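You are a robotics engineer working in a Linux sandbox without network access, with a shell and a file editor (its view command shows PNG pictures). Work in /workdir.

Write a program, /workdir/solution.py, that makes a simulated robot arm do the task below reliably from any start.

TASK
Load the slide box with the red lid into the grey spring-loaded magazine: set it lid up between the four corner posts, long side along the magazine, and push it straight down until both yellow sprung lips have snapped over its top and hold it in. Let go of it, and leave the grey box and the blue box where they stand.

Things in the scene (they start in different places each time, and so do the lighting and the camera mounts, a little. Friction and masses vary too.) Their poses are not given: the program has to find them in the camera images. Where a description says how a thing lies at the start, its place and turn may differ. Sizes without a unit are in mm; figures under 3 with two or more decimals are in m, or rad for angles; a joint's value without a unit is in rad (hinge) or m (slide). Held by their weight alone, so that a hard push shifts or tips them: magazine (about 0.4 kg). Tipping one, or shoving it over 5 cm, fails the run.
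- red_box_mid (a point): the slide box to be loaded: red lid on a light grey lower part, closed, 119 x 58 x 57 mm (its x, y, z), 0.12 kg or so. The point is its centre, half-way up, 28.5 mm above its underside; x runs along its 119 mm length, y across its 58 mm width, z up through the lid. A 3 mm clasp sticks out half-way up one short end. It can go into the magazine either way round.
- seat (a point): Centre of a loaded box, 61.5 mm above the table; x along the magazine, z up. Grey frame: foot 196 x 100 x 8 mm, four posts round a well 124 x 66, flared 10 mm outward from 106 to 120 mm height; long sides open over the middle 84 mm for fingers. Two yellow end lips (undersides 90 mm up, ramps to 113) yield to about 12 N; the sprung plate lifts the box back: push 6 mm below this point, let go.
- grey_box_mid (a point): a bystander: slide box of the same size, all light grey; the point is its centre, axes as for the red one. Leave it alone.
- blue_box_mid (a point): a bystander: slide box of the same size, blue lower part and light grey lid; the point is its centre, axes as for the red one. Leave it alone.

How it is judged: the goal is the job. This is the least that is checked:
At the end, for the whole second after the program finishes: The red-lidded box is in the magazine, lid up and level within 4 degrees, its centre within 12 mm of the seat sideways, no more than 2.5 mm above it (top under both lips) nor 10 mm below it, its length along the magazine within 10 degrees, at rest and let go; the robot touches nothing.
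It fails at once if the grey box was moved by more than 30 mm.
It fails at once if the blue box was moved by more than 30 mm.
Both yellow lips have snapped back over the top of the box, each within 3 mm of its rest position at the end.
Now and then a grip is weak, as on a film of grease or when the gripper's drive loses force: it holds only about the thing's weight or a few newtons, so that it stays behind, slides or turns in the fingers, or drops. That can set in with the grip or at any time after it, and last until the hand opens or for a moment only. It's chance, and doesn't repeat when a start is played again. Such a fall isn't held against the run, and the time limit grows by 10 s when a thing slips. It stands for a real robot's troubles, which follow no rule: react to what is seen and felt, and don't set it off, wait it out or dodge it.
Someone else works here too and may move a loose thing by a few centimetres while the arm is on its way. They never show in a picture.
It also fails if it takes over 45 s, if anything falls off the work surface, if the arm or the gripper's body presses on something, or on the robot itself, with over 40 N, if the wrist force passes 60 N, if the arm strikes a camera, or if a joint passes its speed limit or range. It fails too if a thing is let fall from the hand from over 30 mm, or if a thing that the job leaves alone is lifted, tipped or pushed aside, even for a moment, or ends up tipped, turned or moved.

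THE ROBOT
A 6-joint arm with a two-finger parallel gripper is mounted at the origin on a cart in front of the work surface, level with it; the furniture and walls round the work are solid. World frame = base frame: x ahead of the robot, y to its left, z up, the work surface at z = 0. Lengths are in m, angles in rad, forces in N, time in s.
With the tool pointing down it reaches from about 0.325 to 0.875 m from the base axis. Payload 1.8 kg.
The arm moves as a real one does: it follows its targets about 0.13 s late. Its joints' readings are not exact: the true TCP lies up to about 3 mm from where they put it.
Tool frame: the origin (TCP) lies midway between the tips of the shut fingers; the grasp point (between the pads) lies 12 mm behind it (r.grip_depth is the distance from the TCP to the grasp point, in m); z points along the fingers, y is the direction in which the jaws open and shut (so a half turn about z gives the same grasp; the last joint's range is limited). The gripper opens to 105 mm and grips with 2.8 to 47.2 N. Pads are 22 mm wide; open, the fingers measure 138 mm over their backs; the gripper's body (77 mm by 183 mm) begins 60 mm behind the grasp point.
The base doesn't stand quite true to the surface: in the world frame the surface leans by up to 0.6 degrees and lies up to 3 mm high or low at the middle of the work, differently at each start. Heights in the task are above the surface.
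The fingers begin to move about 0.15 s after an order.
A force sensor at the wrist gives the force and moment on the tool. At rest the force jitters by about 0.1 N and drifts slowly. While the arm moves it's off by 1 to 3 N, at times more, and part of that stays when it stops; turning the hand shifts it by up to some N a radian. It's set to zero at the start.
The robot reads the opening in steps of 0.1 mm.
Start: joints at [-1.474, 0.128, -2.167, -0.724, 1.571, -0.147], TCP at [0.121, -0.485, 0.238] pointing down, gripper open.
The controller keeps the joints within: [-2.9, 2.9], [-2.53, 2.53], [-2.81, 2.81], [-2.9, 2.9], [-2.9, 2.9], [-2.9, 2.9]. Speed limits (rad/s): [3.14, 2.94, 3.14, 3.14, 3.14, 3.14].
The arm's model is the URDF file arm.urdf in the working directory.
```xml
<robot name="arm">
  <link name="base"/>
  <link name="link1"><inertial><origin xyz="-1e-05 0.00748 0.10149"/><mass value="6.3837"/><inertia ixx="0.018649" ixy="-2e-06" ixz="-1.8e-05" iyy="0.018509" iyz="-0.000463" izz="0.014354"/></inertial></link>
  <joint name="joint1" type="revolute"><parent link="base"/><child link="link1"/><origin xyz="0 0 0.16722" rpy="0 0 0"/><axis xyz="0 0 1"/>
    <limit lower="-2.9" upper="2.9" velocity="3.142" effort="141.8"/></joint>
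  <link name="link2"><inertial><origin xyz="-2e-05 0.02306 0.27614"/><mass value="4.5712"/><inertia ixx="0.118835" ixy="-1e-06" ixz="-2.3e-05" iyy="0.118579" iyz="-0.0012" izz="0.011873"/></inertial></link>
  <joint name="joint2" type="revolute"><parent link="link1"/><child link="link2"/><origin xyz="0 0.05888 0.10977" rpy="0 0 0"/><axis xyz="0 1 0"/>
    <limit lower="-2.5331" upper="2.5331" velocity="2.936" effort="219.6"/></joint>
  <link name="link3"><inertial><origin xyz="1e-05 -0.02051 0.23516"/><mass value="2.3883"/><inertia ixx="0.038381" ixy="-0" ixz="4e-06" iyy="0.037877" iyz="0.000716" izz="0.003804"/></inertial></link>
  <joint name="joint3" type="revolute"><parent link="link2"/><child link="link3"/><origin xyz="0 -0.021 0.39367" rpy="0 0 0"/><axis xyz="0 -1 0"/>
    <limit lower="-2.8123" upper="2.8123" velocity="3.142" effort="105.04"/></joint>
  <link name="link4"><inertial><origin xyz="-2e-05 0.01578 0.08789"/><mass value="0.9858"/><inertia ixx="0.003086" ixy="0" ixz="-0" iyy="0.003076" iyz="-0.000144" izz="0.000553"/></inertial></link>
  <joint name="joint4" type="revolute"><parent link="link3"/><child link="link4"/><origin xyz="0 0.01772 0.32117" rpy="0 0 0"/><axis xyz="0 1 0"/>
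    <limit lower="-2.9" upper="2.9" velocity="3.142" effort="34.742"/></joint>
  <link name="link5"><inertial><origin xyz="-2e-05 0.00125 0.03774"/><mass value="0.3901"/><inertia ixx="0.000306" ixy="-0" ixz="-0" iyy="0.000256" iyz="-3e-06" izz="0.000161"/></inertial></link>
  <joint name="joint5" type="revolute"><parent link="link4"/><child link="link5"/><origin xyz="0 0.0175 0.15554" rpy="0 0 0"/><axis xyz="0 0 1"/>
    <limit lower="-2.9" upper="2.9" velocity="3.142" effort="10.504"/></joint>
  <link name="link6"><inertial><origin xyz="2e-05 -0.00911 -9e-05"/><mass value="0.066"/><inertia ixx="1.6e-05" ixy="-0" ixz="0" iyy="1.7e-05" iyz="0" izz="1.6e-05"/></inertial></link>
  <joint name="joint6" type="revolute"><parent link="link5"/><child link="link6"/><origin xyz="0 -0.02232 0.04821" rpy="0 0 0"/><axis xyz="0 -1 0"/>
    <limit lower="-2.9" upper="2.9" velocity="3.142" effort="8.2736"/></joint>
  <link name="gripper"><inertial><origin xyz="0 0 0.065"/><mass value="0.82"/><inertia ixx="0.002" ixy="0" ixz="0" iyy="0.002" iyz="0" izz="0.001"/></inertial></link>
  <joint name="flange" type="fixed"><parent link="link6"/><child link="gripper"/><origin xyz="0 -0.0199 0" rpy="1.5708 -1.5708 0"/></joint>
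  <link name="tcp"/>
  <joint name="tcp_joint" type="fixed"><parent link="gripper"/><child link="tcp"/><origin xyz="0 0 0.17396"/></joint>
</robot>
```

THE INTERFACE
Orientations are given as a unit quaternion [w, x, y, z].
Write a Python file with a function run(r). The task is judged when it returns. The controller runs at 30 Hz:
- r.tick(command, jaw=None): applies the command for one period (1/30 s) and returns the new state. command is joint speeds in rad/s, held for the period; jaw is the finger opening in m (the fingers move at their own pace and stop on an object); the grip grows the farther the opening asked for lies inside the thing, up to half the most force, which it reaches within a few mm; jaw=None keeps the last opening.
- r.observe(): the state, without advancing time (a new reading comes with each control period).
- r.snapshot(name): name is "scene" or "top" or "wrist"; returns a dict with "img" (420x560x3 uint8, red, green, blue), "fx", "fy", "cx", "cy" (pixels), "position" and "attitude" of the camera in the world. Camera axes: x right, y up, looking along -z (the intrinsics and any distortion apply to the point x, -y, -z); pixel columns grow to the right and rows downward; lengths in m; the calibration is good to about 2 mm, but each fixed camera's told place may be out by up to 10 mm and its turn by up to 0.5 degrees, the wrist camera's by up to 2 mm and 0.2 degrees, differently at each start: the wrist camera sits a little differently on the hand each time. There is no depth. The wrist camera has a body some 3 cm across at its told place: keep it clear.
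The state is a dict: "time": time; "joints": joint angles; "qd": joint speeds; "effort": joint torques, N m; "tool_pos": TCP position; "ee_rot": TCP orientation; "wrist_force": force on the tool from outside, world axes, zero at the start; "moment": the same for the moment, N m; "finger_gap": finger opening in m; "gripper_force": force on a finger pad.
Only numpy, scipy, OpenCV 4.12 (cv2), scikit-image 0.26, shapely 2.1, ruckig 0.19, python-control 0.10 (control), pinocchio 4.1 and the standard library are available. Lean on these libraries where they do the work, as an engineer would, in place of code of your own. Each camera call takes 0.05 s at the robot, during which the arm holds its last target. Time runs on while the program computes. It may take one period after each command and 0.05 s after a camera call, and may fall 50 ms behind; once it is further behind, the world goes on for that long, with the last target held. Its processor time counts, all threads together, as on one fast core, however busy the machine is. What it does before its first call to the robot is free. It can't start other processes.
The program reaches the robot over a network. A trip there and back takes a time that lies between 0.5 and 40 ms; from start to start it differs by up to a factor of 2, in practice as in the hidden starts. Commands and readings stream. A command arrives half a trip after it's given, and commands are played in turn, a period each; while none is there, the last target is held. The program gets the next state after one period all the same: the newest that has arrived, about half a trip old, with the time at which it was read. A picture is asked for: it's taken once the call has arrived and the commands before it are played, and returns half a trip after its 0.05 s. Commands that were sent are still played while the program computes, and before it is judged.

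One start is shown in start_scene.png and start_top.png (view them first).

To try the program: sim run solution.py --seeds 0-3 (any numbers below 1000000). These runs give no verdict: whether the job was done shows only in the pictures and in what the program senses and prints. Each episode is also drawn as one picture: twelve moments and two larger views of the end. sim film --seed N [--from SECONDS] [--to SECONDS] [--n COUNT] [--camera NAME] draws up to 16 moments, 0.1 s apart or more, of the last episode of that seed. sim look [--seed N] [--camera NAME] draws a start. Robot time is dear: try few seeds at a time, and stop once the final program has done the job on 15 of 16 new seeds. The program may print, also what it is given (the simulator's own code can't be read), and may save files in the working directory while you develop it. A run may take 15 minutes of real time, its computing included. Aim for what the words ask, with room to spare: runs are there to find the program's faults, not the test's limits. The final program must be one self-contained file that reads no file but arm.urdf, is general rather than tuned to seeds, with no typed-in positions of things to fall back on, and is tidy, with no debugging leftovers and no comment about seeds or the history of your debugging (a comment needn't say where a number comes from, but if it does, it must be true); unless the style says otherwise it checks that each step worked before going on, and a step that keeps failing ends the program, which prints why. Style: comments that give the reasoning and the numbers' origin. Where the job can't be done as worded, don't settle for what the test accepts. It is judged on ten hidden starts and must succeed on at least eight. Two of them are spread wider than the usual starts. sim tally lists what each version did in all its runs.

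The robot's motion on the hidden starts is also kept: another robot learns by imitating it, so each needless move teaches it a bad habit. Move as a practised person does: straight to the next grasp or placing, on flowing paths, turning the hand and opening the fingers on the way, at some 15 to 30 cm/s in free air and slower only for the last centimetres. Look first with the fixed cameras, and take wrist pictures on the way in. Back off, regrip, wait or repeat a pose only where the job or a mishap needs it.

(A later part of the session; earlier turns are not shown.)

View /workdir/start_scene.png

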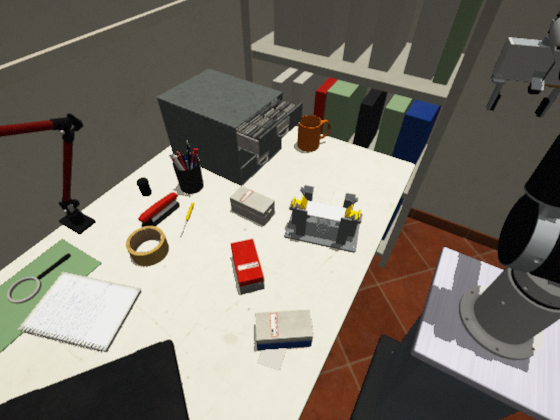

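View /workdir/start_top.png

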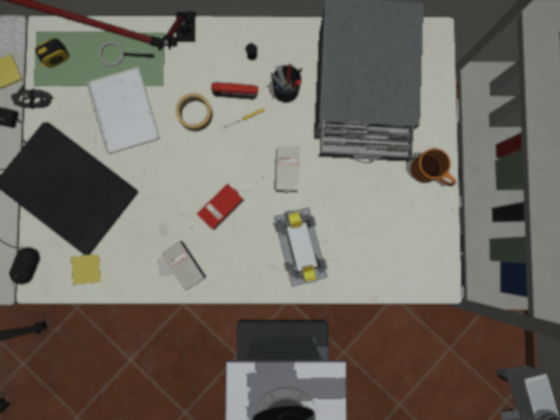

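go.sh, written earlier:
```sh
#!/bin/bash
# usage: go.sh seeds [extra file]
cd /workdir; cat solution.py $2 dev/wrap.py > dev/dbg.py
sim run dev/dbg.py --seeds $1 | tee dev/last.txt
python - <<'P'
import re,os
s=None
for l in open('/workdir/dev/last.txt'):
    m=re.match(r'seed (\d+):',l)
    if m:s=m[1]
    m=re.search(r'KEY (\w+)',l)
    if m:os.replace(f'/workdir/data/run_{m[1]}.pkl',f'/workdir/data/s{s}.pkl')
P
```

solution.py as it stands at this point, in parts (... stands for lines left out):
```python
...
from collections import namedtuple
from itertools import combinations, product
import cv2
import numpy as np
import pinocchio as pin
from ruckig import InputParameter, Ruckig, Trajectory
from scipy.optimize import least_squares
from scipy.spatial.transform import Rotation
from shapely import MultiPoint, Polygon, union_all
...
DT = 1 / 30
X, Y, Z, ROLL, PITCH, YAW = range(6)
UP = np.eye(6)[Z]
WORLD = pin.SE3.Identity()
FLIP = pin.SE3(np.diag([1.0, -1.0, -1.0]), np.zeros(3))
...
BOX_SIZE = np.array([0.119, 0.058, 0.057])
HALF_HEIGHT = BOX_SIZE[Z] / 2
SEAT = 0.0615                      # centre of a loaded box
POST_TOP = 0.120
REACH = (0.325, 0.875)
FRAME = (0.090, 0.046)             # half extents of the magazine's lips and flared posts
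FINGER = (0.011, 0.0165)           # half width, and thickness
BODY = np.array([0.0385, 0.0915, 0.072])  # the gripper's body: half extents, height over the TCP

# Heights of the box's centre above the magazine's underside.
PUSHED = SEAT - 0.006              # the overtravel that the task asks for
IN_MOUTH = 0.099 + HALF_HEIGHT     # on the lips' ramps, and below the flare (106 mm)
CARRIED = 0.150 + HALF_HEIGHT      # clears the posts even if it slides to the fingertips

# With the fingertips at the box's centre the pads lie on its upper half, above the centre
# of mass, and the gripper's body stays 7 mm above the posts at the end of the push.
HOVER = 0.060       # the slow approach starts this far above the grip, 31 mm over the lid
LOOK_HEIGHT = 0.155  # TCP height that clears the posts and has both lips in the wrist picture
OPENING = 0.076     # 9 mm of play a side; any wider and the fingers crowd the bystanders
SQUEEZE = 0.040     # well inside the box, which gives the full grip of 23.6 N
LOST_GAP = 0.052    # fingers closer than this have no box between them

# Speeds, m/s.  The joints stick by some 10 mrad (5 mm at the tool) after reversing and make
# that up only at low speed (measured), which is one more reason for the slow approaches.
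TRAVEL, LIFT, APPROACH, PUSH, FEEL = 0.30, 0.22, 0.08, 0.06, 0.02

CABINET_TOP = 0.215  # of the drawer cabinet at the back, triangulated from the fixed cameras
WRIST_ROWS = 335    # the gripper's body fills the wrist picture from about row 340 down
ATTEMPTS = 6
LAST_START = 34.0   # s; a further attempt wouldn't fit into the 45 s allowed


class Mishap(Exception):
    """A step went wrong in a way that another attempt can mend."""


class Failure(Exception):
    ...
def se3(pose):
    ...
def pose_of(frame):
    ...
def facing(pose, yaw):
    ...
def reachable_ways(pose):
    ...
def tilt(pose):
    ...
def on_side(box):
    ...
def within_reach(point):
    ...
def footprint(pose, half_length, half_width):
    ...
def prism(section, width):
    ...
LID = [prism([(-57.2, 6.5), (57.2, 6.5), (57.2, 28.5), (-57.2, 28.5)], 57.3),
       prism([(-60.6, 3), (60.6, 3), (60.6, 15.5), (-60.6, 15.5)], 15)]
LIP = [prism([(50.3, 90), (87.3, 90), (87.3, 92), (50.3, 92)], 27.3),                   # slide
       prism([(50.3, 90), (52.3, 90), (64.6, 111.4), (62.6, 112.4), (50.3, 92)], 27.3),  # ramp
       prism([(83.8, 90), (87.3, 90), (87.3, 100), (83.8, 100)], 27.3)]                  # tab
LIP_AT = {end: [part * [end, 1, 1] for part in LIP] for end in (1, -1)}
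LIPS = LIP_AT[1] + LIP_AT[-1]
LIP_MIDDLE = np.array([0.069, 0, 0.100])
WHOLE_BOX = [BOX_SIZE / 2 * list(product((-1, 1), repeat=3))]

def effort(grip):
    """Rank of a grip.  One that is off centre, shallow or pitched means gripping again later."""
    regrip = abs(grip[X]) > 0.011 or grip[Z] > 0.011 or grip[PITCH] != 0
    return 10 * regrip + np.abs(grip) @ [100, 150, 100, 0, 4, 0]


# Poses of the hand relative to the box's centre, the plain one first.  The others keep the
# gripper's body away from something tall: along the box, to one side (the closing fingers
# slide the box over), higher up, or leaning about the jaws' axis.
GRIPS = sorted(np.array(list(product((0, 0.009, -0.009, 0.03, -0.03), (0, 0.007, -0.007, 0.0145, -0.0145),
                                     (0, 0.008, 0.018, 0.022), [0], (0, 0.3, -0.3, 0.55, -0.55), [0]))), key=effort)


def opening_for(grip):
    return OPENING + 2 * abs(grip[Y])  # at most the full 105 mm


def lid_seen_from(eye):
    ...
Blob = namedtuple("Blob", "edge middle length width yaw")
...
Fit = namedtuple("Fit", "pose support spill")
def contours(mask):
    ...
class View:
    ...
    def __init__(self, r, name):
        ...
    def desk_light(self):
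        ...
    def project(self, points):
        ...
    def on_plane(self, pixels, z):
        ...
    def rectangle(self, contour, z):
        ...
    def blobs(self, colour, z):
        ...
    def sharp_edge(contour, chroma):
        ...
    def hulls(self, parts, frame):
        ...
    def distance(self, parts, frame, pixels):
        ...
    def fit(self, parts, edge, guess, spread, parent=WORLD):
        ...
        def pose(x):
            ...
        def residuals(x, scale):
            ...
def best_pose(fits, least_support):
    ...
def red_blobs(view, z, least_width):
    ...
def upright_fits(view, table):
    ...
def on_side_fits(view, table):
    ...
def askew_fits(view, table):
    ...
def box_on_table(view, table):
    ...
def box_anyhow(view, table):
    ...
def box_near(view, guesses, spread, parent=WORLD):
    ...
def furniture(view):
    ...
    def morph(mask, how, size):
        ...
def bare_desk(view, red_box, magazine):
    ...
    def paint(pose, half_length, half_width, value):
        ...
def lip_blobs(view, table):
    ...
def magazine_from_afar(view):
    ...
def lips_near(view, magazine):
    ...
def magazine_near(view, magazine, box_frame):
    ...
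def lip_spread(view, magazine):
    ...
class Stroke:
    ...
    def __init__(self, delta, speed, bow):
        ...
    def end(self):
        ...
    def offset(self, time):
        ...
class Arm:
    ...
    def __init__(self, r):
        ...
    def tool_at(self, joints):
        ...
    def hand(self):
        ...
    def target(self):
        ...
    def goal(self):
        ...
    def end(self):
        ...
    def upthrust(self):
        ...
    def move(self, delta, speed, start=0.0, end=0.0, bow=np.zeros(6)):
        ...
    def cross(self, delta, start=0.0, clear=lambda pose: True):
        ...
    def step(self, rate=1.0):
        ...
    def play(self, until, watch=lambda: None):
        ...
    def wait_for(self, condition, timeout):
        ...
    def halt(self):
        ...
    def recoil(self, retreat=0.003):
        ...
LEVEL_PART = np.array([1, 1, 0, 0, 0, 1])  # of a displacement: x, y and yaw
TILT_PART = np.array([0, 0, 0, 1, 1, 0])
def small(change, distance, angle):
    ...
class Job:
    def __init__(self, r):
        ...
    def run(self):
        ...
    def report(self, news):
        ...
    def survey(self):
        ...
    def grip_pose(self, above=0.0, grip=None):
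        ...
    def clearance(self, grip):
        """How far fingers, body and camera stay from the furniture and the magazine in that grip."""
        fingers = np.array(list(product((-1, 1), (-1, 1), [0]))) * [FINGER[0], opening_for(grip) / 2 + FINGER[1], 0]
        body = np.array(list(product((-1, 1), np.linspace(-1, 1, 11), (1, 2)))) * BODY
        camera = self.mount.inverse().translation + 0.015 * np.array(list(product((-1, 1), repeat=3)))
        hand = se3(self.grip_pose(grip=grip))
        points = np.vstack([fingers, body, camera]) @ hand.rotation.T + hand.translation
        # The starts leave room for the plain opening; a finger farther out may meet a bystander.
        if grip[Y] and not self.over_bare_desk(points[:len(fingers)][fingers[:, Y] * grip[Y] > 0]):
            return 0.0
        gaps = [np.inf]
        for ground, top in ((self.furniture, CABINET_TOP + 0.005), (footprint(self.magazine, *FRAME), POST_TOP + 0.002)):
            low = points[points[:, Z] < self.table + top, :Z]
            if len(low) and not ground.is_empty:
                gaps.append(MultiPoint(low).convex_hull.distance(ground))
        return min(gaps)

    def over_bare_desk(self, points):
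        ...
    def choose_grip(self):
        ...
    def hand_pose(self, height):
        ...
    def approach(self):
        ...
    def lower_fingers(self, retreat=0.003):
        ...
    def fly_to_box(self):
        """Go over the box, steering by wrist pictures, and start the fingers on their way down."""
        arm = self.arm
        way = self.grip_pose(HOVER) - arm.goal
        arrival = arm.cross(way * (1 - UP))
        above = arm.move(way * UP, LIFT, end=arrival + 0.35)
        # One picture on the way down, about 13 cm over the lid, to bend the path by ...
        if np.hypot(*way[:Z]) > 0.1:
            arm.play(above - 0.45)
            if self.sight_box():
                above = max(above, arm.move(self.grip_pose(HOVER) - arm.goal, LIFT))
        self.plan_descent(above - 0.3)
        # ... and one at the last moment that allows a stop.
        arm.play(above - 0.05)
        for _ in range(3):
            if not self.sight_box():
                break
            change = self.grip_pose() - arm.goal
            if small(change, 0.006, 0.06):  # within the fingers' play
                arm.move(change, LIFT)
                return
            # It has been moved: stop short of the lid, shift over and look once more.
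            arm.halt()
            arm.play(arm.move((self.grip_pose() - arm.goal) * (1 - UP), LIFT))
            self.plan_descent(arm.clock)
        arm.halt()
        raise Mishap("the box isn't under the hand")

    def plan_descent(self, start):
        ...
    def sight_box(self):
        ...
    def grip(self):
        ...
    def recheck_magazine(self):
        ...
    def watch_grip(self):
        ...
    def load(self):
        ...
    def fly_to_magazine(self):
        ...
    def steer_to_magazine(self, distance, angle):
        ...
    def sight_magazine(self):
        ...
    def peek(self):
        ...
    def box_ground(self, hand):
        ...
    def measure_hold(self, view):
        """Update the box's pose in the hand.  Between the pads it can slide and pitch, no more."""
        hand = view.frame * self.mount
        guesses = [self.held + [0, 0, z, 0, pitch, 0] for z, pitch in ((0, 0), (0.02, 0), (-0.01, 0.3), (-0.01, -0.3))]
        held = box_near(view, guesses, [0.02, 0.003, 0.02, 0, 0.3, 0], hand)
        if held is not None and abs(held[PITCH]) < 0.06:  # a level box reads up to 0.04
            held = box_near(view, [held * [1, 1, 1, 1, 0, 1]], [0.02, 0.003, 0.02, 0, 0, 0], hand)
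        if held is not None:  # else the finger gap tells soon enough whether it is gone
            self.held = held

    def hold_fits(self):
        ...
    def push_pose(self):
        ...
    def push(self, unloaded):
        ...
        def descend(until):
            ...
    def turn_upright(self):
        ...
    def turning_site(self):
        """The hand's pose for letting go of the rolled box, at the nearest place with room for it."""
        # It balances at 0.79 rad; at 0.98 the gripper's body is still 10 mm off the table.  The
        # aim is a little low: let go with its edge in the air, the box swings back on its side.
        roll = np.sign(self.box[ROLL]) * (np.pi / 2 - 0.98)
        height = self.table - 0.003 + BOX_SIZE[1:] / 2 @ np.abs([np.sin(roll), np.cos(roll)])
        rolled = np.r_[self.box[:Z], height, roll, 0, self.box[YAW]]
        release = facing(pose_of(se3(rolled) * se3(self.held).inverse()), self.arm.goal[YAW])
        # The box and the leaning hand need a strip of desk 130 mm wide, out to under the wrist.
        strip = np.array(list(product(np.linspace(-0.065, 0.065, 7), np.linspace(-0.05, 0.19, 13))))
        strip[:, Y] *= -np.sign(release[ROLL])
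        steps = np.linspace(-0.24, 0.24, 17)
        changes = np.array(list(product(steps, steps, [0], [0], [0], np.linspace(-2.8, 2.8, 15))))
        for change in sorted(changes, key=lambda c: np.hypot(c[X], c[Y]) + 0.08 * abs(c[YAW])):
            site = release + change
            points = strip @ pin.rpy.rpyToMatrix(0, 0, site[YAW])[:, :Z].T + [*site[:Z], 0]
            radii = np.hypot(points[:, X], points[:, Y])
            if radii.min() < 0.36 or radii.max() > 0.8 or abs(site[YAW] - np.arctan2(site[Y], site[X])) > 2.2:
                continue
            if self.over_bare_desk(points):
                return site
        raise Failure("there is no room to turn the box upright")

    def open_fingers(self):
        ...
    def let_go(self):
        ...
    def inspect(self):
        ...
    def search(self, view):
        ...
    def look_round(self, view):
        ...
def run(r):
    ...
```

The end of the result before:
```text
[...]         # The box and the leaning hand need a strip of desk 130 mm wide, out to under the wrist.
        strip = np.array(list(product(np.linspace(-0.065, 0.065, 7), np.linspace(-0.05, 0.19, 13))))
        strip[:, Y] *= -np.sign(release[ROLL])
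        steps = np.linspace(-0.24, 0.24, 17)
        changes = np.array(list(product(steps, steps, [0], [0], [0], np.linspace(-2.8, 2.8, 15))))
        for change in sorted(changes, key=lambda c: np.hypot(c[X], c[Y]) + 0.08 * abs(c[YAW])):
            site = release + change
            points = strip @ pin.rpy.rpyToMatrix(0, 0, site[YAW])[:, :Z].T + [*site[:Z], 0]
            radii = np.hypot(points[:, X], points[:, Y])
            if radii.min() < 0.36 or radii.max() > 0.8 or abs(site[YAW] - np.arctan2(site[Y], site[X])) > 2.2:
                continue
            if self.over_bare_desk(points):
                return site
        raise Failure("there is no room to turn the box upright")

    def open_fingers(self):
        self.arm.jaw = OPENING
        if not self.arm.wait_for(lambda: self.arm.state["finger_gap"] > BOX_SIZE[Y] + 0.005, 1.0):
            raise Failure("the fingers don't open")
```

```bash
cd /workdir && sed -n 1000,1100p solution.py; cat dev/go.sh; cat dev/wrap.py; cat dev/med_drop.py; sim tally | tail -30
```

```text
            raise Failure("the fingers don't open")

    def let_go(self):
        """Open the fingers and rise clear of box and posts, to where the camera sees both."""
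        arm = self.arm
        self.open_fingers()
        rise = max(self.table + LOOK_HEIGHT - arm.goal[Z], 0.04)
        risen = arm.move(rise * UP, LIFT)
        if tilt(arm.goal) > 0.03:
            arm.move(-arm.goal * TILT_PART, LIFT, start=risen - 0.3)
        arm.play(arm.end + 0.1)

    def inspect(self):
        """True if the box is loaded; otherwise find out where it is."""
        view = View(self.r, "wrist")
        self.in_magazine = False
        if np.hypot(*(self.arm.goal - self.magazine)[:Z]) < 0.06:
            guesses = [self.magazine + height * UP for height in (SEAT, 0.09, 0.115, 0.135)]
            box = box_near(view, guesses, [0.01, 0.01, 0.03, 0.03, 0.2, 0.05])
            if box is not None:
                inside = pose_of(se3(self.magazine).actInv(se3(box)))
                self.in_magazine = np.hypot(*inside[:Z]) < 0.02 and abs(inside[YAW]) < 0.2 and inside[Z] < 0.14
            if self.in_magazine:
                self.box = box
                # A lip that hasn't snapped back is held some 7 mm out by the box's end.
                return (abs(inside[Z] - SEAT) < 0.006 and tilt(inside) < 0.06
                        and lip_spread(view, self.magazine) < 0.004)
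        self.search(view)
        return False

    def search(self, view):
        """Find a box that is no longer in the hand or the magazine."""
        arm, last = self.arm, self.box
        box = self.look_round(view)
        if box is None:
            # From higher up the wrist camera sees more; a dropped box lies back along the way.
            back = (last - arm.goal) * [1, 1, 0, 0, 0, 0]
            arm.move(back * min(1, 0.06 / (np.linalg.norm(back) + 1e-6)) + 0.08 * UP, LIFT)
            arm.play(arm.end + 0.1)
            box = self.look_round(View(self.r, "wrist"))
        if box is None:
            raise Failure("the box isn't to be seen within reach, lid up or on its side")
        self.box = box
        self.fallen = self.fallen or not small(facing(box, last[YAW]) - last, 0.01, 0.15)

    def look_round(self, view):
        """The box from the wrist picture `view` or, failing that, from the fixed cameras."""
        box = box_anyhow(view, self.table)
        for name in ("top", "scene"):
            if box is None:
                box = box_anyhow(View(self.r, name), self.table)
        return box


def run(r):
    job = Job(r)
    try:
        job.run()
    except Failure as failure:
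        job.report(f"stopped: {failure}")
#!/bin/bash
# usage: go.sh seeds [extra file]
cd /workdir; cat solution.py $2 dev/wrap.py > dev/dbg.py
sim run dev/dbg.py --seeds $1 | tee dev/last.txt
python - <<'P'
import re,os
s=None
for l in open('/workdir/dev/last.txt'):
    m=re.match(r'seed (\d+):',l)
    if m:s=m[1]
    m=re.search(r'KEY (\w+)',l)
    if m:os.replace(f'/workdir/data/run_{m[1]}.pkl',f'/workdir/data/s{s}.pkl')
P

_run=run
_S=np.array([1e3]*3+[57.3]*3)
np.set_printoptions(suppress=True,linewidth=200,precision=1)
_T=[0]
def _trace(name):
    f=globals()[name]
    def g(*a,**k):
        _last.clear();o=f(*a,**k)
        print('  %.2f'%_T[0],name,None if o is None else (o*_S if np.ndim(o) else round(o*1e3,1)),' '.join('%.2f/%.2f'%x for x in _last));return o
    globals()[name]=g
_last=[]
_fit=View.fit
def _f(*a,**k):
    o=_fit(*a,**k);_last.append((o.support,o.spill));return o
View.fit=_f
for _n in('box_on_table','box_near','box_anyhow','magazine_from_afar','magazine_near','lip_spread'):_trace(_n)
class _Rec:
    def __init__(s,r): s.r=r;s.log=[];s.pics=[];s.grip_depth=r.grip_depth
    def observe(s): return s.r.observe()
    def tick(s,c,jaw=None):
        if '_meddle' in globals(): jaw=_meddle(s,jaw)
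        st=s.r.tick(c,jaw);s.log.append((np.array(c),jaw,st));_T[0]=st['time'];return st
    def snapshot(s,n):
        p=s.r.snapshot(n);s.pics.append(dict(p,name=n,state=s.r.observe()));return p
def run(r):
    import pickle,zlib
    w=_Rec(r)
    try:_run(w)
    finally:
        key='%08x'%zlib.crc32(np.round([p for p in w.pics if p['name']=='top'][0]['position'],5).tobytes())
        print('KEY',key)
        pickle.dump((w.log,w.pics),open('/workdir/data/run_%s.pkl'%key,'wb'))
_cg=Job.choose_grip
def _c(s):
    _cg(s)
    if s.chosen.any():print('  grip',s.chosen*_S,round(s.clearance(s.chosen)*1e3))
Job.choose_grip=_c

_M={}
def _meddle(w,jaw):
    if not w.log: return jaw
    s=w.log[-1][2]
    if 't0' not in _M and s['gripper_force']>15:_M['t0']=s['time']
    if 't0' in _M and DELAY<s['time']-_M['t0']<DELAY+0.25 and jaw==SQUEEZE: return 0.061
    return jaw
versions 1-7: 14 runs
version 8, dev/dbg.py: 1 runs, on seeds 9; peak wrist force 44 N, highest fall 1 mm, largest shift of a thing to be left alone 0 mm
version 9, dev/dbg.py: 1 runs, on seeds 16; peak wrist force 2 N, highest fall 103 mm, largest shift of a thing to be left alone 0 mm
version 10, dev/dbg.py: 1 runs, on seeds 10; peak wrist force 9 N, highest fall 0 mm, largest shift of a thing to be left alone 0 mm
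version 11, dev/dbg.py: 1 runs, on seeds 16; peak wrist force 2 N, highest fall 103 mm, largest shift of a thing to be left alone 0 mm
version 12, dev/dbg.py: 1 runs, on seeds 16; peak wrist force 10 N, highest fall 103 mm, largest shift of a thing to be left alone 0 mm
version 13, dev/dbg.py: 1 runs, on seeds 12; peak wrist force 3 N, highest fall 78 mm, largest shift of a thing to be left alone 18 mm
version 14, dev/dbg.py: 1 runs, on seeds 12; peak wrist force 21 N, highest fall 78 mm, largest shift of a thing to be left alone 18 mm
version 15, dev/dbg.py: 1 runs, on seeds 16; peak wrist force 12 N, highest fall 103 mm, largest shift of a thing to be left alone 0 mm
version 16, dev/dbg.py: 1 runs, on seeds 9; peak wrist force 10 N, highest fall 0 mm, largest shift of a thing to be left alone 0 mm
version 17, dev/dbg.py: 6 runs, on seeds 14,25,39,42,44,47; peak wrist force 41 N, highest fall 0 mm, largest shift of a thing to be left alone 0 mm
version 18, dev/dbg.py: 5 runs, on seeds 36,44,50,70,152; peak wrist force 19 N, highest fall 0 mm, largest shift of a thing to be left alone 0 mm
version 19, dev/dbg.py: 5 runs, on seeds 36,44,50,70,152; peak wrist force 11 N, highest fall 0 mm, largest shift of a thing to be left alone 0 mm
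The program as it stands hasn't run.
```

```bash
cd /workdir && cat dev/last.txt | cut -c1-200 | head -120; python - <<'P'
import pickle,numpy as np
np.set_printoptions(suppress=True,precision=3,linewidth=200)
log,pics=pickle.load(open('data/s44.pkl','rb'))
for c,j,s in log[::10]+[log[-1]]: print(round(s['time'],2),np.array(s['joints']),np.array(s['tool_pos']),s['finger_gap'],round(s['gripper_force'],1))
P
cat dev/t7.py
```

```bash
cd /workdir && python - <<'P'
import cv2,numpy as np
ims=[cv2.imread(f'data/look_top_{s}.png') for s in (44,152)]
print([i.shape for i in ims])
cv2.imwrite('dev/m.png',cv2.resize(np.hstack(ims),None,fx=1.4,fy=1.4))
P
```

```text
seed 36: ran (21.61 s)
  peaks (forces smoothed over 0.04 s; joint_speed as a share of its limit): {'wrist_N': 9.28, 'joint_speed': 0.49}
  printed:
      0.00 box_on_table [631.7 -10.5  28.5   0.    0.  177.1] 0.88/0.00
      0.00 magazine_from_afar [ 494.  -208.9    0.     0.     0.   174.7] 0.82/0.00
      grip [ -9.    0.    0.    0.  -17.2   0. ] 22
      2.85 box_on_table [635.7  -6.2  26.1   0.    0.  177. ] 0.99/0.00
      3.32 box_on_table [635.8  -6.7  26.9   0.    0.  177.1] 0.79/0.00
      4.32 magazine_from_afar [ 494.  -208.9    0.     0.     0.   174.7] 0.82/0.00
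    5.2 s: the box slipped out of the fingers
      6.75 box_anyhow [635.2  -7.5  26.8   0.    0.  177.4] 0.94/0.00
      grip [ -9.    0.    0.    0.  -17.2   0. ] 19
      7.92 box_on_table [635.8  -8.1  26.9   0.    0.  177.6] 0.77/0.00
      8.92 magazine_from_afar [ 494.  -208.9    0.     0.     0.   174.7] 0.82/0.00
      10.78 box_near [ 8.2 -1.  -1.5 -0.  18.7  0. ] 0.66/0.00
      10.88 magazine_near [ 500.1 -204.1   -0.4    0.     0.    -4.6] 0.43/0.00
      11.35 box_near [ 8.2 -1.  -1.5 -0.  18.9  0. ] 0.66/0.00
      11.44 magazine_near None 
    12.5 s: the box sat badly in the hand, so it is set in to be gripped afresh
      14.04 box_near [ 501.7 -204.9  131.1    0.4   -9.9   -5.1] 0.75/0.00
      16.64 box_near [-0.7 -1.1  0.3  0.   0.6  0. ] 0.57/0.00
      16.64 box_near [-0.6 -1.1 -0.   0.   0.   0. ] 0.57/0.00
      16.73 magazine_near [ 501.1 -203.5    1.7    0.     0.    -4.7] 0.37/0.00
      20.23 box_near [ 502.6 -203.6   61.5   -0.4   -0.1   -4.7] 0.81/0.00
      20.23 lip_spread -0.3 0.50/0.00 0.94/0.00
    20.2 s: the box is loaded: level at the seat, both lips over it
    KEY f15a0da8
seed 36 drawn, picture: /workdir/pics/film_39_36.png
1 run
0.29 [-1.474  0.129 -2.168 -0.724  1.571 -0.147] [ 0.121 -0.485  0.238] 0.105336 0.0
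0.62 [-1.461  0.118 -2.185 -0.739  1.571 -0.147] [ 0.126 -0.479  0.238] 0.104958 0.0
0.96 [-1.32   0.039 -2.325 -0.859  1.579 -0.147] [ 0.186 -0.425  0.239] 0.104958 0.0
1.29 [-1.115 -0.007 -2.447 -1.009  1.584 -0.113] [ 0.26  -0.358  0.24 ] 0.104958 0.0
1.62 [-0.887  0.009 -2.51  -1.172  1.584 -0.056] [ 0.336 -0.291  0.245] 0.104958 0.0
1.96 [-0.657  0.103 -2.517 -1.337  1.573 -0.001] [ 0.407 -0.221  0.241] 0.104958 0.0
2.29 [-0.452  0.234 -2.454 -1.474  1.561  0.031] [ 0.48  -0.154  0.24 ] 0.104958 0.0
2.62 [-0.282  0.376 -2.329 -1.564  1.559  0.031] [ 0.553 -0.087  0.24 ] 0.104958 0.0
2.96 [-0.151  0.562 -2.159 -1.661  1.573 -0.005] [ 0.628 -0.021  0.228] 0.104958 0.0
3.36 [-0.081  0.873 -2.004 -1.848  1.595 -0.042] [0.676 0.024 0.14 ] 0.104958 0.0
3.69 [-0.08   1.01  -1.984 -1.973  1.598 -0.046] [0.671 0.025 0.091] 0.104958 0.0
4.09 [-0.08   1.098 -1.954 -2.036  1.601 -0.049] [0.67  0.026 0.06 ] 0.104958 0.0
4.42 [-0.08   1.174 -1.92  -2.073  1.601 -0.049] [0.669 0.026 0.031] 0.104958 0.0
4.83 [-0.08   1.191 -1.911 -2.081  1.601 -0.049] [0.669 0.026 0.024] 0.08127 0.2
5.16 [-0.08   1.191 -1.911 -2.081  1.601 -0.05 ] [0.669 0.026 0.024] 0.060354 23.0
5.49 [-0.08   1.087 -1.956 -2.03   1.601 -0.05 ] [0.672 0.026 0.065] 0.060228 23.1
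5.83 [-0.08   0.883 -2.018 -1.893  1.601 -0.05 ] [0.673 0.026 0.141] 0.060228 23.1
6.16 [-0.098  0.767 -2.079 -1.828  1.626 -0.09 ] [0.659 0.02  0.176] 0.060228 23.1
6.49 [-0.238  0.707 -2.316 -1.966  1.766 -0.33 ] [ 0.586 -0.024  0.173] 0.060228 23.1
6.89 [-0.5    0.604 -2.603 -2.032  1.966 -0.752] [ 0.485 -0.087  0.175] 0.058464 23.5
7.22 [-0.617  0.53  -2.687 -1.972  2.031 -0.942] [ 0.448 -0.111  0.178] 0.058464 23.5
7.56 [-0.716  0.581 -2.751 -2.037  2.13  -1.082] [ 0.426 -0.122  0.17 ] 0.058464 23.5
7.56 [-0.716  0.581 -2.751 -2.037  2.13  -1.082] [ 0.426 -0.122  0.17 ] 0.058464 23.5
from t2 import *
import shapely
log,pics=pickle.load(open('data/s0.pkl','rb'));ref=pics[1]
g0=cv2.cvtColor(ref['img'],cv2.COLOR_RGB2GRAY);sift=cv2.SIFT_create(contrastThreshold=.01);k0,d0=sift.detectAndCompute(g0,None)
class RR:
    def __init__(s,im):s.im=im
    def observe(s):return pics[0]['state']
    def snapshot(s,n):return pics[0] if n=='wrist' else dict(ref,img=s.im)
fr=[]
for i in range(200):
    im=cv2.imread(f'data/look_top_{i}.png')[:,:,::-1].copy();k,d=sift.detectAndCompute(cv2.cvtColor(im,cv2.COLOR_RGB2GRAY),None)
    m=[a for a,b in cv2.BFMatcher().knnMatch(d,d0,2) if a.distance<.75*b.distance]
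    A,_=cv2.estimateAffine2D(np.float32([k[a.queryIdx].pt for a in m]),np.float32([k0[a.trainIdx].pt for a in m]))
    t=time.process_time();j=Job(RR(cv2.warpAffine(im,A,(560,420),borderMode=cv2.BORDER_REPLICATE)));j.survey();t0=time.process_time()-t
    w=j.furniture&shapely.box(.3,-.33,.8,.5);bd=np.round(w.bounds,3)
    if not(.65<bd[0]<.69 and -.085<bd[3]<-.045):print(i,'furniture',bd)
    yaw=j.arm.goal[YAW]
    j.box,j.magazine=min(product(reachable_ways(j.box),reachable_ways(j.magazine)),key=lambda way: abs(way[0][YAW] - yaw) + abs(way[1][YAW] - way[0][YAW]))
    t=time.process_time()
    try:j.choose_grip()
    except Failure as f:print(i,f);continue
    t=time.process_time()-t
    j.arm.cross((j.grip_pose()-j.arm.goal)*(1-UP));b0=np.linalg.norm(j.arm.strokes[-1].bow)
    j.arm.origin,j.arm.strokes=j.grip_pose(),[];j.held=pose_of(se3(j.arm.origin).actInv(se3(j.box)));j.held[ROLL]=0
    class Stop(Exception):pass
    def stop(*a):raise Stop
    j.arm.play=stop;t2=time.process_time()
    try:j.fly_to_magazine()
    except Stop:pass
    except Failure as f:print(i,f);continue
    b=np.linalg.norm(j.arm.strokes[1].bow)
    if j.chosen.any() or b>1e-6 or i<2:print(i,j.box*S,j.chosen*S,'clear %.0f bows %.2f %.2f  times %.0f %.0f %.0f'%(j.clearance(j.chosen)*1e3,b0,b,t0*1e3,t*1e3,(time.process_time()-t2)*1e3))
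```

```text
[(420, 560, 3), (420, 560, 3)]
```

View /workdir/dev/m.png

```bash
cd /workdir/dev && time python t7.py 2>&1 | tail -40 || true; cd /workdir && PYTHONPATH=dev python dev/t7.py | tail -30
```

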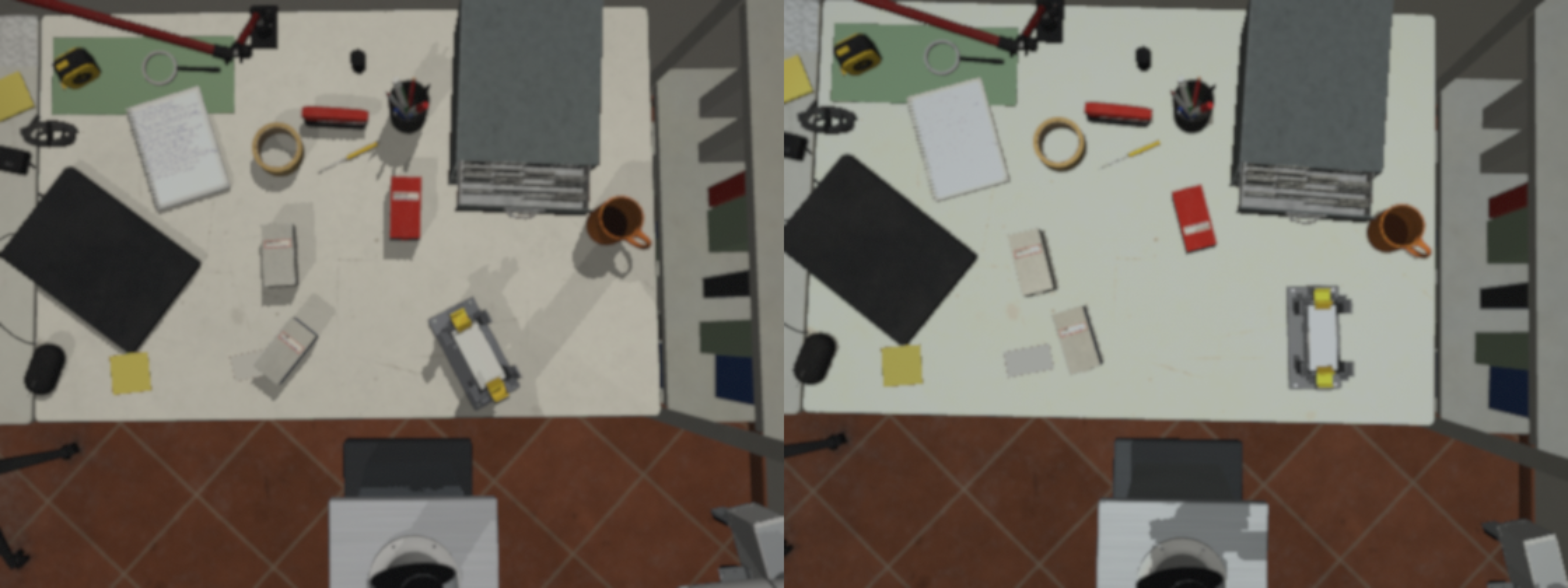

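```text
Traceback (most recent call last):
  File "/workdir/dev/t7.py", line 1, in <module>
    from t2 import *
  File "/workdir/dev/t2.py", line 2, in <module>
    from solution import *
ModuleNotFoundError: No module named 'solution'

real	0m0.055s
user	0m0.047s
sys	0m0.011s
Traceback (most recent call last):
  File "/workdir/dev/t7.py", line 1, in <module>
    from t2 import *
  File "/workdir/dev/t2.py", line 2, in <module>
    from solution import *
  File "/workdir/solution.py", line 15, in <module>
    import cv2
ModuleNotFoundError: No module named 'cv2'
```

```bash
cd /workdir && PYTHONPATH=dev:$PYTHONPATH python dev/t7.py | tail -30; head -12 dev/t2.py
```

```text
0 [ 545.9  331.    28.5    0.     0.  -107.4] [0. 0. 0. 0. 0. 0.] clear 289 bows 0.04 0.00  times 33 1 2
1 [445.9 351.3  28.5   0.    0.   -8.6] [0. 0. 0. 0. 0. 0.] clear 303 bows 0.09 0.00  times 29 1 2
3 [712.2  45.5  28.5   0.    0.  -92.3] [0. 0. 0. 0. 0. 0.] clear 33 bows 0.00 0.04  times 29 1 3
36 [646.6  -1.8  28.5   0.    0.   -3.4] [ -9.    0.    0.    0.  -17.2   0. ] clear 23 bows 0.00 0.04  times 35 11 3
44 [707.5   9.2  28.5   0.    0.   -2.6] [-30.   14.5   0.    0.  -31.5   0. ] clear 9 bows 0.00 0.01  times 31 119 3
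50 [ 640.1  -31.8   28.5    0.     0.  -102.8] [ -9.    0.    0.    0.  -31.5   0. ] clear 24 bows 0.00 0.00  times 42 28 3
55 [586.8 -23.9  28.5   0.    0.   23.8] [0. 7. 0. 0. 0. 0.] clear 17 bows 0.00 0.00  times 51 2 3
60 [ 605.9  -12.7   28.5    0.     0.  -147.1] [ 0.   0.   0.   0.  31.5  0. ] clear 21 bows 0.00 0.00  times 47 19 3
70 [ 545.9   57.6   28.5    0.     0.  -126.4] [ -9.    0.    0.    0.  -17.2   0. ] clear 19 bows 0.00 0.00  times 38 8 2
77 [548.6  60.9  28.5   0.    0.   15.3] [ 0.   0.   0.   0.  31.5  0. ] clear 22 bows 0.00 0.00  times 29 10 3
111 furniture [ 0.7 -0.3  0.8 -0.1]
135 [ 540.6   43.    28.5    0.     0.  -144.4] [  0.  -14.5   0.    0.    0.    0. ] clear 22 bows 0.00 0.00  times 42 7 3
139 [652.3  60.   28.5   0.    0.  -34. ] [ 0.  14.5  0.   0.   0.   0. ] clear 20 bows 0.00 0.00  times 41 6 3
141 [689.3  32.8  28.5   0.    0.   39.1] [9. 7. 0. 0. 0. 0.] clear 19 bows 0.00 0.00  times 44 5 3
151 furniture [ 0.7 -0.3  0.8 -0.1]
152 there is no room for the hand at the box
import sys,pickle,time;sys.path.insert(0,'.')
from solution import *
np.set_printoptions(suppress=True,precision=1,linewidth=200)
S=np.array([1e3]*3+[57.3]*3)
class R:
    def __init__(s,p):s.p=p
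    def snapshot(s,n):return s.p
def V(p):return View(R(p),p['name'])
if __name__=='__main__':
  for s in '01':
    log,pics=pickle.load(open(f'data/s{s}.pkl','rb'));v=[V(p) for p in pics]
    arm=pin.buildModelFromUrdf('arm.urdf');d=arm.createData();pin.framesForwardKinematics(arm,d,pics[0]['state']['joints']);mount=v[0].frame.actInv(d.oMf[arm.getFrameId('tcp')]*FLIP)
```

```bash
cd /workdir && cat > dev/t8.py <<'P'
from t2 import *
log,pics=pickle.load(open('data/s0.pkl','rb'))
class RR:
    def observe(s):return pics[0]['state']
a=Arm(RR())
def ik(p):
    q=np.array([0,.5,-2.3,-1.5,1.57,0.]);w=se3(p)*FLIP
    for _ in range(30):
        t=a.tool_at(q);e=np.r_[w.translation-t.translation,pin.log3(w.rotation@t.rotation.T)]
        q+=.5*np.linalg.solve(pin.computeFrameJacobian(a.model,a.data,q,a.tcp,pin.LOCAL_WORLD_ALIGNED),e)
    return q
np.set_printoptions(precision=2)
for r in(.36,.40,.43,.46,.5,.55):
    print(r,[ (pt,round(min(ik([r,0,z,0,pt,0])[2] for z in(.127,.18)),2)) for pt in(0,-.3,-.4,-.55,-.68)])
P
PYTHONPATH=dev:$PYTHONPATH python dev/t8.py
cat > dev/t9.py <<'P'
exec(open('dev/t7.py').read().split('fr=[]')[0])
R_=[]
for i in range(200):
    im=cv2.imread(f'data/look_top_{i}.png')[:,:,::-1].copy()
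    v=View(RR(im),'top');m=magazine_from_afar(v);b=box_on_table(v,0)
    R_.append([np.hypot(*m[:2]),*m[:2],np.hypot(*b[:2]),*b[:2]])
np.set_printoptions(precision=3);print(np.percentile(R_,[0,5,25,50,75,95,100],axis=0))
P
PYTHONPATH=dev:$PYTHONPATH python dev/t9.py
```

```text
0.36 [(0, np.float64(-2.73)), (-0.3, np.float64(-2.98)), (-0.4, np.float64(-3.04)), (-0.55, np.float64(-3.11)), (-0.68, np.float64(-3.15))]
0.4 [(0, np.float64(-2.61)), (-0.3, np.float64(-2.83)), (-0.4, np.float64(-2.87)), (-0.55, np.float64(-2.93)), (-0.68, np.float64(-2.92))]
0.43 [(0, np.float64(-2.52)), (-0.3, np.float64(-2.73)), (-0.4, np.float64(-2.76)), (-0.55, np.float64(-2.82)), (-0.68, np.float64(-2.82))]
0.46 [(0, np.float64(-2.43)), (-0.3, np.float64(-2.63)), (-0.4, np.float64(-2.67)), (-0.55, np.float64(-2.72)), (-0.68, np.float64(-2.72))]
0.5 [(0, np.float64(-2.3)), (-0.3, np.float64(-2.5)), (-0.4, np.float64(-2.54)), (-0.55, np.float64(-2.59)), (-0.68, np.float64(-2.6))]
0.55 [(0, np.float64(-2.14)), (-0.3, np.float64(-2.34)), (-0.4, np.float64(-2.38)), (-0.55, np.float64(-2.43)), (-0.68, np.float64(-2.44))]
[[ 0.431  0.412 -0.268  0.433  0.362 -0.022]
 [ 0.447  0.437 -0.251  0.474  0.406  0.01 ]
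 [ 0.493  0.473 -0.179  0.563  0.521  0.142]
 [ 0.529  0.503 -0.119  0.607  0.562  0.208]
 [ 0.566  0.542 -0.069  0.649  0.611  0.276]
 [ 0.6    0.588 -0.018  0.711  0.683  0.356]
 [ 0.644  0.615  0.029  0.76   0.729  0.415]]
```

```bash
cd /workdir && cp solution.py dev/v4.py && python - <<'P'
import pickle,numpy as np
np.set_printoptions(suppress=True,precision=3,linewidth=200)
for s in (0,1,3,4,6,7,14,25,39,47):
    log,pics=pickle.load(open(f'data/s{s}.pkl','rb'))
    t=np.array([l[2]['time'] for l in log]);z=np.array([l[2]['tool_pos'][2] for l in log]);f=np.array([l[2]['wrist_force'][2] for l in log])
    cmd=np.array([np.abs(l[0]).max() for l in log]);jaw=np.array([l[1] or 0 for l in log])
    i=np.where(jaw==0.04)[0][-1]   # last squeezed tick = bottom+0.25
    b=i-7
    un=f[b-75:b-65].mean()
    print(s,[round(p['state']['tool_pos'][2]-.057,3) for p in pics if p['name']=='wrist'][1:3],'F',round(f[b-20-5:b-19].mean()-un,1),round(f[b-10-5:b-9].mean()-un,1),round(f[b-70:i].max()-un,1))
P
awk 'length>112{print FILENAME":"FNR": "length}' solution.py; python -m pyflakes solution.py; python -m pycodestyle --max-line-length=120 solution.py | head
```

```text
0 [np.float64(0.145), np.float64(0.034)] F 5.6 6.3 12.3
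1 [np.float64(0.146), np.float64(0.03)] F 5.6 6.4 11.8
3 [np.float64(0.156), np.float64(0.034)] F 5.2 6.8 11.1
4 [np.float64(0.156), np.float64(0.033)] F 4.7 6.9 11.3
6 [np.float64(0.155), np.float64(0.035)] F 5.0 7.3 10.0
7 [np.float64(0.152), np.float64(0.032)] F 4.9 6.6 9.8
14 [np.float64(0.098), np.float64(0.033)] F 5.0 7.5 10.7
25 [np.float64(0.102), np.float64(0.029)] F 4.5 7.5 10.3
39 [np.float64(0.1), np.float64(0.036)] F 4.8 7.2 9.8
47 [np.float64(0.1), np.float64(0.022)] F 5.1 7.1 11.4
solution.py:143: 116
solution.py:663: 116
solution.py:672: 121
solution.py:904: 119
python3.13: No module named pycodestyle
```

```bash
cd /workdir && python - <<'P'
s=open('solution.py').read()
def rep(a,b):
    global s
    assert s.count(a)==1,a
    s=s.replace(a,b)
rep('''# With the fingertips at the box's centre the pads lie on its upper half, above the centre
# of mass, and the gripper's body stays 7 mm above the posts at the end of the push.
HOVER = 0.060       # the slow approach starts this far above the grip, 31 mm over the lid
LOOK_HEIGHT = 0.155  # TCP height that clears the posts and has both lips in the wrist picture
OPENING = 0.076     # 9 mm of play a side; any wider and the fingers crowd the bystanders
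SQUEEZE = 0.040     # well inside the box, which gives the full grip of 23.6 N
LOST_GAP = 0.052    # fingers closer than this have no box between them
''','''HOVER = 0.060        # the slow approach starts this far above the grip, 31 mm over the lid
LOOK_HEIGHT = 0.155  # TCP height that clears the posts and has both lips in the wrist picture
OPENING = 0.076      # 9 mm of play a side; any wider and the fingers crowd the bystanders
SQUEEZE = 0.040      # well inside the box, which gives the full grip of 23.6 N
LOST_GAP = 0.052     # fingers closer than this have no box between them
''')
rep('''WRIST_ROWS = 335    # the gripper's body fills the wrist picture from about row 340 down
ATTEMPTS = 6
LAST_START = 34.0   # s; a further attempt wouldn't fit into the 45 s allowed
''','''WRIST_ROWS = 335     # the gripper's body fills the wrist picture from about row 340 down
ATTEMPTS = 6
LAST_START = 34.0    # s; an attempt takes up to 11 s, so a later one wouldn't fit into the 45 s
''')
rep('''# Poses of the hand relative to the box's centre, the plain one first.  The others keep the
# gripper's body away from something tall: along the box, to one side (the closing fingers
# slide the box over), higher up, or leaning about the jaws' axis.
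GRIPS = sorted(np.array(list(product((0, 0.009, -0.009, 0.03, -0.03), (0, 0.007, -0.007, 0.0145, -0.0145),
                                     (0, 0.008, 0.018, 0.022), [0], (0, 0.3, -0.3, 0.55, -0.55), [0]))), key=effort)
''','''# Poses of the hand relative to the box's centre.  The first, plain one has the fingertips at
# the centre: the pads then lie above the centre of mass, and at the end of the push the
# gripper's body is still 7 mm above the posts.  The others keep that body away from
# something tall.
GRIPS = sorted(np.array(list(product(
    (0, 0.009, -0.009, 0.03, -0.03),      # along the box
    (0, 0.007, -0.007, 0.0145, -0.0145),  # to one side; the closing fingers slide the box over
    (0, 0.008, 0.018, 0.022),             # higher up
    [0], (0, 0.3, -0.3, 0.55, -0.55), [0]))), key=effort)  # leaning about the jaws' axis
''')
rep('''        fingers = np.array(list(product((-1, 1), (-1, 1), [0]))) * [FINGER[0], opening_for(grip) / 2 + FINGER[1], 0]
''','''        span = opening_for(grip) / 2 + FINGER[1]
        fingers = np.array(list(product((-FINGER[0], FINGER[0]), (-span, span), [0])))
''')
rep('''        for ground, top in ((self.furniture, CABINET_TOP + 0.005), (footprint(self.magazine, *FRAME), POST_TOP + 0.002)):
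''','''        for ground, top in ((self.furniture, CABINET_TOP + 0.005),
                            (footprint(self.magazine, *FRAME), POST_TOP + 0.002)):
''')
rep('''        guesses = [self.held + [0, 0, z, 0, pitch, 0] for z, pitch in ((0, 0), (0.02, 0), (-0.01, 0.3), (-0.01, -0.3))]
''','''        guesses = [self.held + [0, 0, z, 0, pitch, 0]
                   for z, pitch in ((0, 0), (0.02, 0), (-0.01, 0.3), (-0.01, -0.3))]
''')
rep("about 13 cm over the lid","about 10 cm over the lid")
rep('''            if radii.min() < 0.36 or radii.max() > 0.8 or abs(site[YAW] - np.arctan2(site[Y], site[X])) > 2.2:
                continue
            if self.over_bare_desk(points):
                return site
''','''            # Well inside the reach and joint 6's range, as the leaning hand uses up part of both.
            twist = abs(site[YAW] - np.arctan2(site[Y], site[X]))
            if radii.min() > 0.36 and radii.max() < 0.8 and twist < 2.2 and self.over_bare_desk(points):
                return site
''')
open('solution.py','w').write(s)
P
python -m pyflakes solution.py
# untested paths, each provoked by a wrapper
cat > dev/fa.py <<'P'
# top camera misses both at the start -> scene camera
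_n={'b':0,'m':0}
_b,_m=box_on_table,magazine_from_afar
def box_on_table(v,t):
    _n['b']+=1
    return None if _n['b']==1 else _b(v,t)
def magazine_from_afar(v):
    _n['m']+=1
    return None if _n['m']==1 else _m(v)
P
cat > dev/fb.py <<'P'
# magazine believed 35 mm and 9 degrees off, as if moved after the last top picture
_m=magazine_from_afar
def magazine_from_afar(v):
    o=_m(v)
    return None if o is None else o+[0.02,0.029,0,0,0,0.15]
P
cat > dev/fc.py <<'P'
# lips hidden on the way in -> peek
_n=[0];_m=magazine_near
def magazine_near(*a):
    _n[0]+=1
    return None if _n[0]<3 else _m(*a)
P
dev/go.sh 201 dev/fa.py; dev/go.sh 202 dev/fb.py; dev/go.sh 203 dev/fc.py; (cat dev/med_drop.py; echo DELAY=0.75)>dev/x.py; dev/go.sh 16 dev/x.py
```

```text
seed 201: stopped at 0.12 s: the program stopped with an error, or used up its computing time (0.12 s)
  peaks (forces smoothed over 0.04 s; joint_speed as a share of its limit): {'wrist_N': 0.01, 'joint_speed': 0.0}
  printed:
    Traceback (most recent call last):
      File "/workdir/dev/dbg.py", line 1102, in run
        try:_run(w)
            ~~~~^^^
      File "/workdir/dev/dbg.py", line 1062, in run
        job.run()
        ~~~~~~~^^
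      File "/workdir/dev/dbg.py", line 621, in run
        self.survey()
        ~~~~~~~~~~~^^
      File "/workdir/dev/dbg.py", line 645, in survey
        self.box = box_on_table(self.top, self.table)
                   ~~~~~~~~~~~~^^^^^^^^^^^^^^^^^^^^^^
      File "/workdir/dev/dbg.py", line 1082, in g
        _last.clear();o=f(*a,**k)
                        ~^^^^^^^^
      File "/workdir/dev/dbg.py", line 1069, in box_on_table
        _n['b']+=1
        ~~^^^^^
    TypeError: string indices must be integers, not 'str'
    KEY 01a393ea
1 run
seed 202: ran (13.12 s)
  peaks (forces smoothed over 0.04 s; joint_speed as a share of its limit): {'wrist_N': 10.03, 'joint_speed': 0.45}
  printed:
      0.00 box_on_table [510.5 297.3  28.5   0.    0.  126.4] 0.72/0.00
      0.00 magazine_from_afar [ 534.1 -149.2    0.     0.     0.  -160.6] 0.79/0.00
      3.48 box_on_table [501.2 302.4  24.    0.    0.  127.2] 0.93/0.00
      3.95 box_on_table [502.2 302.   25.1   0.    0.  127.2] 0.77/0.00
      4.95 magazine_from_afar [ 534.1 -149.2    0.     0.     0.  -160.6] 0.79/0.00
      7.05 box_near [ 1.   0.6  1.5  0.   1.1 -0. ] 0.57/0.00
      7.05 box_near [ 1.2  0.6  1.1  0.   0.  -0. ] 0.57/0.00
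      7.15 magazine_near [ 506.1 -174.7   -7.5    0.     0.    11.8] 0.49/0.00
      8.12 box_near [ 0.9  0.7  1.5  0.   1.4 -0. ] 0.57/0.00
      8.12 box_near [ 1.1  0.7  0.9  0.   0.  -0. ] 0.58/0.00
      8.22 magazine_near [ 505.8 -172.1   -4.     0.     0.    11.1] 0.33/0.00
      11.75 box_near [ 507.3 -172.3   57.3   -0.3   -0.7   11.2] 0.81/0.00
      11.75 lip_spread 0.4 0.53/0.00 0.95/0.00
    11.8 s: the box is loaded: level at the seat, both lips over it
    KEY bb4f1858
seed 202 drawn, picture: /workdir/pics/film_41_202.png
1 run
seed 203: stopped at 6.38 s: the program stopped with an error, or used up its computing time (6.38 s)
  peaks (forces smoothed over 0.04 s; joint_speed as a share of its limit): {'wrist_N': 1.91, 'joint_speed': 0.55}; upsets: ['red_box was moved 23 mm at 3.1 s']
  printed:
    Traceback (most recent call last):
      File "/workdir/dev/dbg.py", line 1098, in run
        try:_run(w)
            ~~~~^^^
      File "/workdir/dev/dbg.py", line 1062, in run
        job.run()
        ~~~~~~~^^
      File "/workdir/dev/dbg.py", line 629, in run
        self.load()
        ~~~~~~~~~^^
      File "/workdir/dev/dbg.py", line 840, in load
        if not self.fly_to_magazine():
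               ~~~~~~~~~~~~~~~~~~~~^^
      File "/workdir/dev/dbg.py", line 867, in fly_to_magazine
        if not self.steer_to_magazine(0.025, 0.08):
               ~~~~~~~~~~~~~~~~~~~~~~^^^^^^^^^^^^^
      File "/workdir/dev/dbg.py", line 874, in steer_to_magazine
        self.sight_magazine()
        ~~~~~~~~~~~~~~~~~~~^^
      File "/workdir/dev/dbg.py", line 886, in sight_magazine
        magazine = magazine_near(view, self.magazine, view.frame * self.mount * se3(self.held))
      File "/workdir/dev/dbg.py", line 1078, in g
        _last.clear();o=f(*a,**k)
                        ~^^^^^^^^
      File "/workdir/dev/dbg.py", line 1068, in magazine_near
        _n[0]+=1
    TypeError: can only concatenate str (not "int") to str
      0.00 box_on_table [531.  171.4  28.5   0.    0.   91.4] 0.89/0.00
      0.00 magazine_from_afar [ 477.  -164.4    0.     0.     0.   164.8] 0.84/0.00
      3.12 box_on_table [519.3 179.1  25.1   0.    0.   91.7] 0.96/0.00
      3.62 box_on_table [519.5 178.4  26.2   0.    0.   91.7] 0.81/0.00
      4.58 magazine_from_afar [ 476.9 -164.3    0.     0.     0.   164.7] 0.76/0.00
      6.28 box_near [ 0.5 -0.5  2.   0.2  0.1  0. ] 0.62/0.00
      6.28 box_near [ 0.5 -0.5  1.9  0.2  0.   0. ] 0.62/0.00
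    KEY 7925cb0c
seed 203 drawn, picture: /workdir/pics/film_42_203.png
1 run
seed 16: ran (17.81 s, 0.05 s of it while the program computed)
  peaks (forces smoothed over 0.04 s; joint_speed as a share of its limit): {'wrist_N': 10.12, 'joint_speed': 0.34}; upsets: ['red_box was moved 20 mm at 2.8 s']
  printed:
      0.00 box_on_table [408.7 219.   28.5   0.    0.  170.4] 0.89/0.00
      0.00 magazine_from_afar [ 422.9 -182.7    0.     0.     0.   171.2] 0.85/0.00
      3.17 box_on_table [430.2 223.5  30.2   0.    0.  171.4] 0.93/0.00
      3.74 box_on_table [430.9 223.2  30.3   0.    0.  171.4] 0.93/0.00
      4.72 magazine_from_afar [ 422.8 -182.7    0.     0.     0.   171.3] 0.86/0.00
    6.3 s: the box slipped out of the fingers
      7.47 box_anyhow [410.9 138.6  27.    0.    0.    1.8] 0.71/0.00 0.43/0.38 0.47/0.44 0.72/0.00 0.72/0.00
      8.43 box_on_table [412.2 135.7  30.2   0.    0.    1.8] 0.93/0.00
      8.91 box_on_table [412.4 135.4  31.3   0.    0.    1.7] 0.75/0.00
      10.58 magazine_from_afar [ 422.9 -182.8    0.     0.     0.   171.2] 0.86/0.00
      12.26 box_near [ 2.2 -0.  -4.2  0.   2.   0. ] 0.60/0.00
      12.26 box_near [ 2.5 -0.  -4.8  0.   0.   0. ] 0.60/0.00
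      12.38 magazine_near [ 426.8 -172.6    2.5    0.     0.    -7.9] 0.48/0.00
      12.84 box_near [ 2.2  0.  -4.2  0.   1.9  0. ] 0.60/0.00
      12.84 box_near [ 2.5  0.  -4.8  0.   0.   0. ] 0.60/0.00
      12.95 magazine_near [ 426.7 -172.     4.     0.     0.    -8.1] 0.32/0.00
      16.42 box_near [ 428.1 -172.5   65.2   -0.6   -0.7   -8. ] 0.81/0.00
      16.42 lip_spread 0.2 0.54/0.00 0.95/0.00
    16.4 s: the box is loaded: level at the seat, both lips over it
    KEY c8f094d3
seed 16 drawn, picture: /workdir/pics/film_43_16.png
1 run
```

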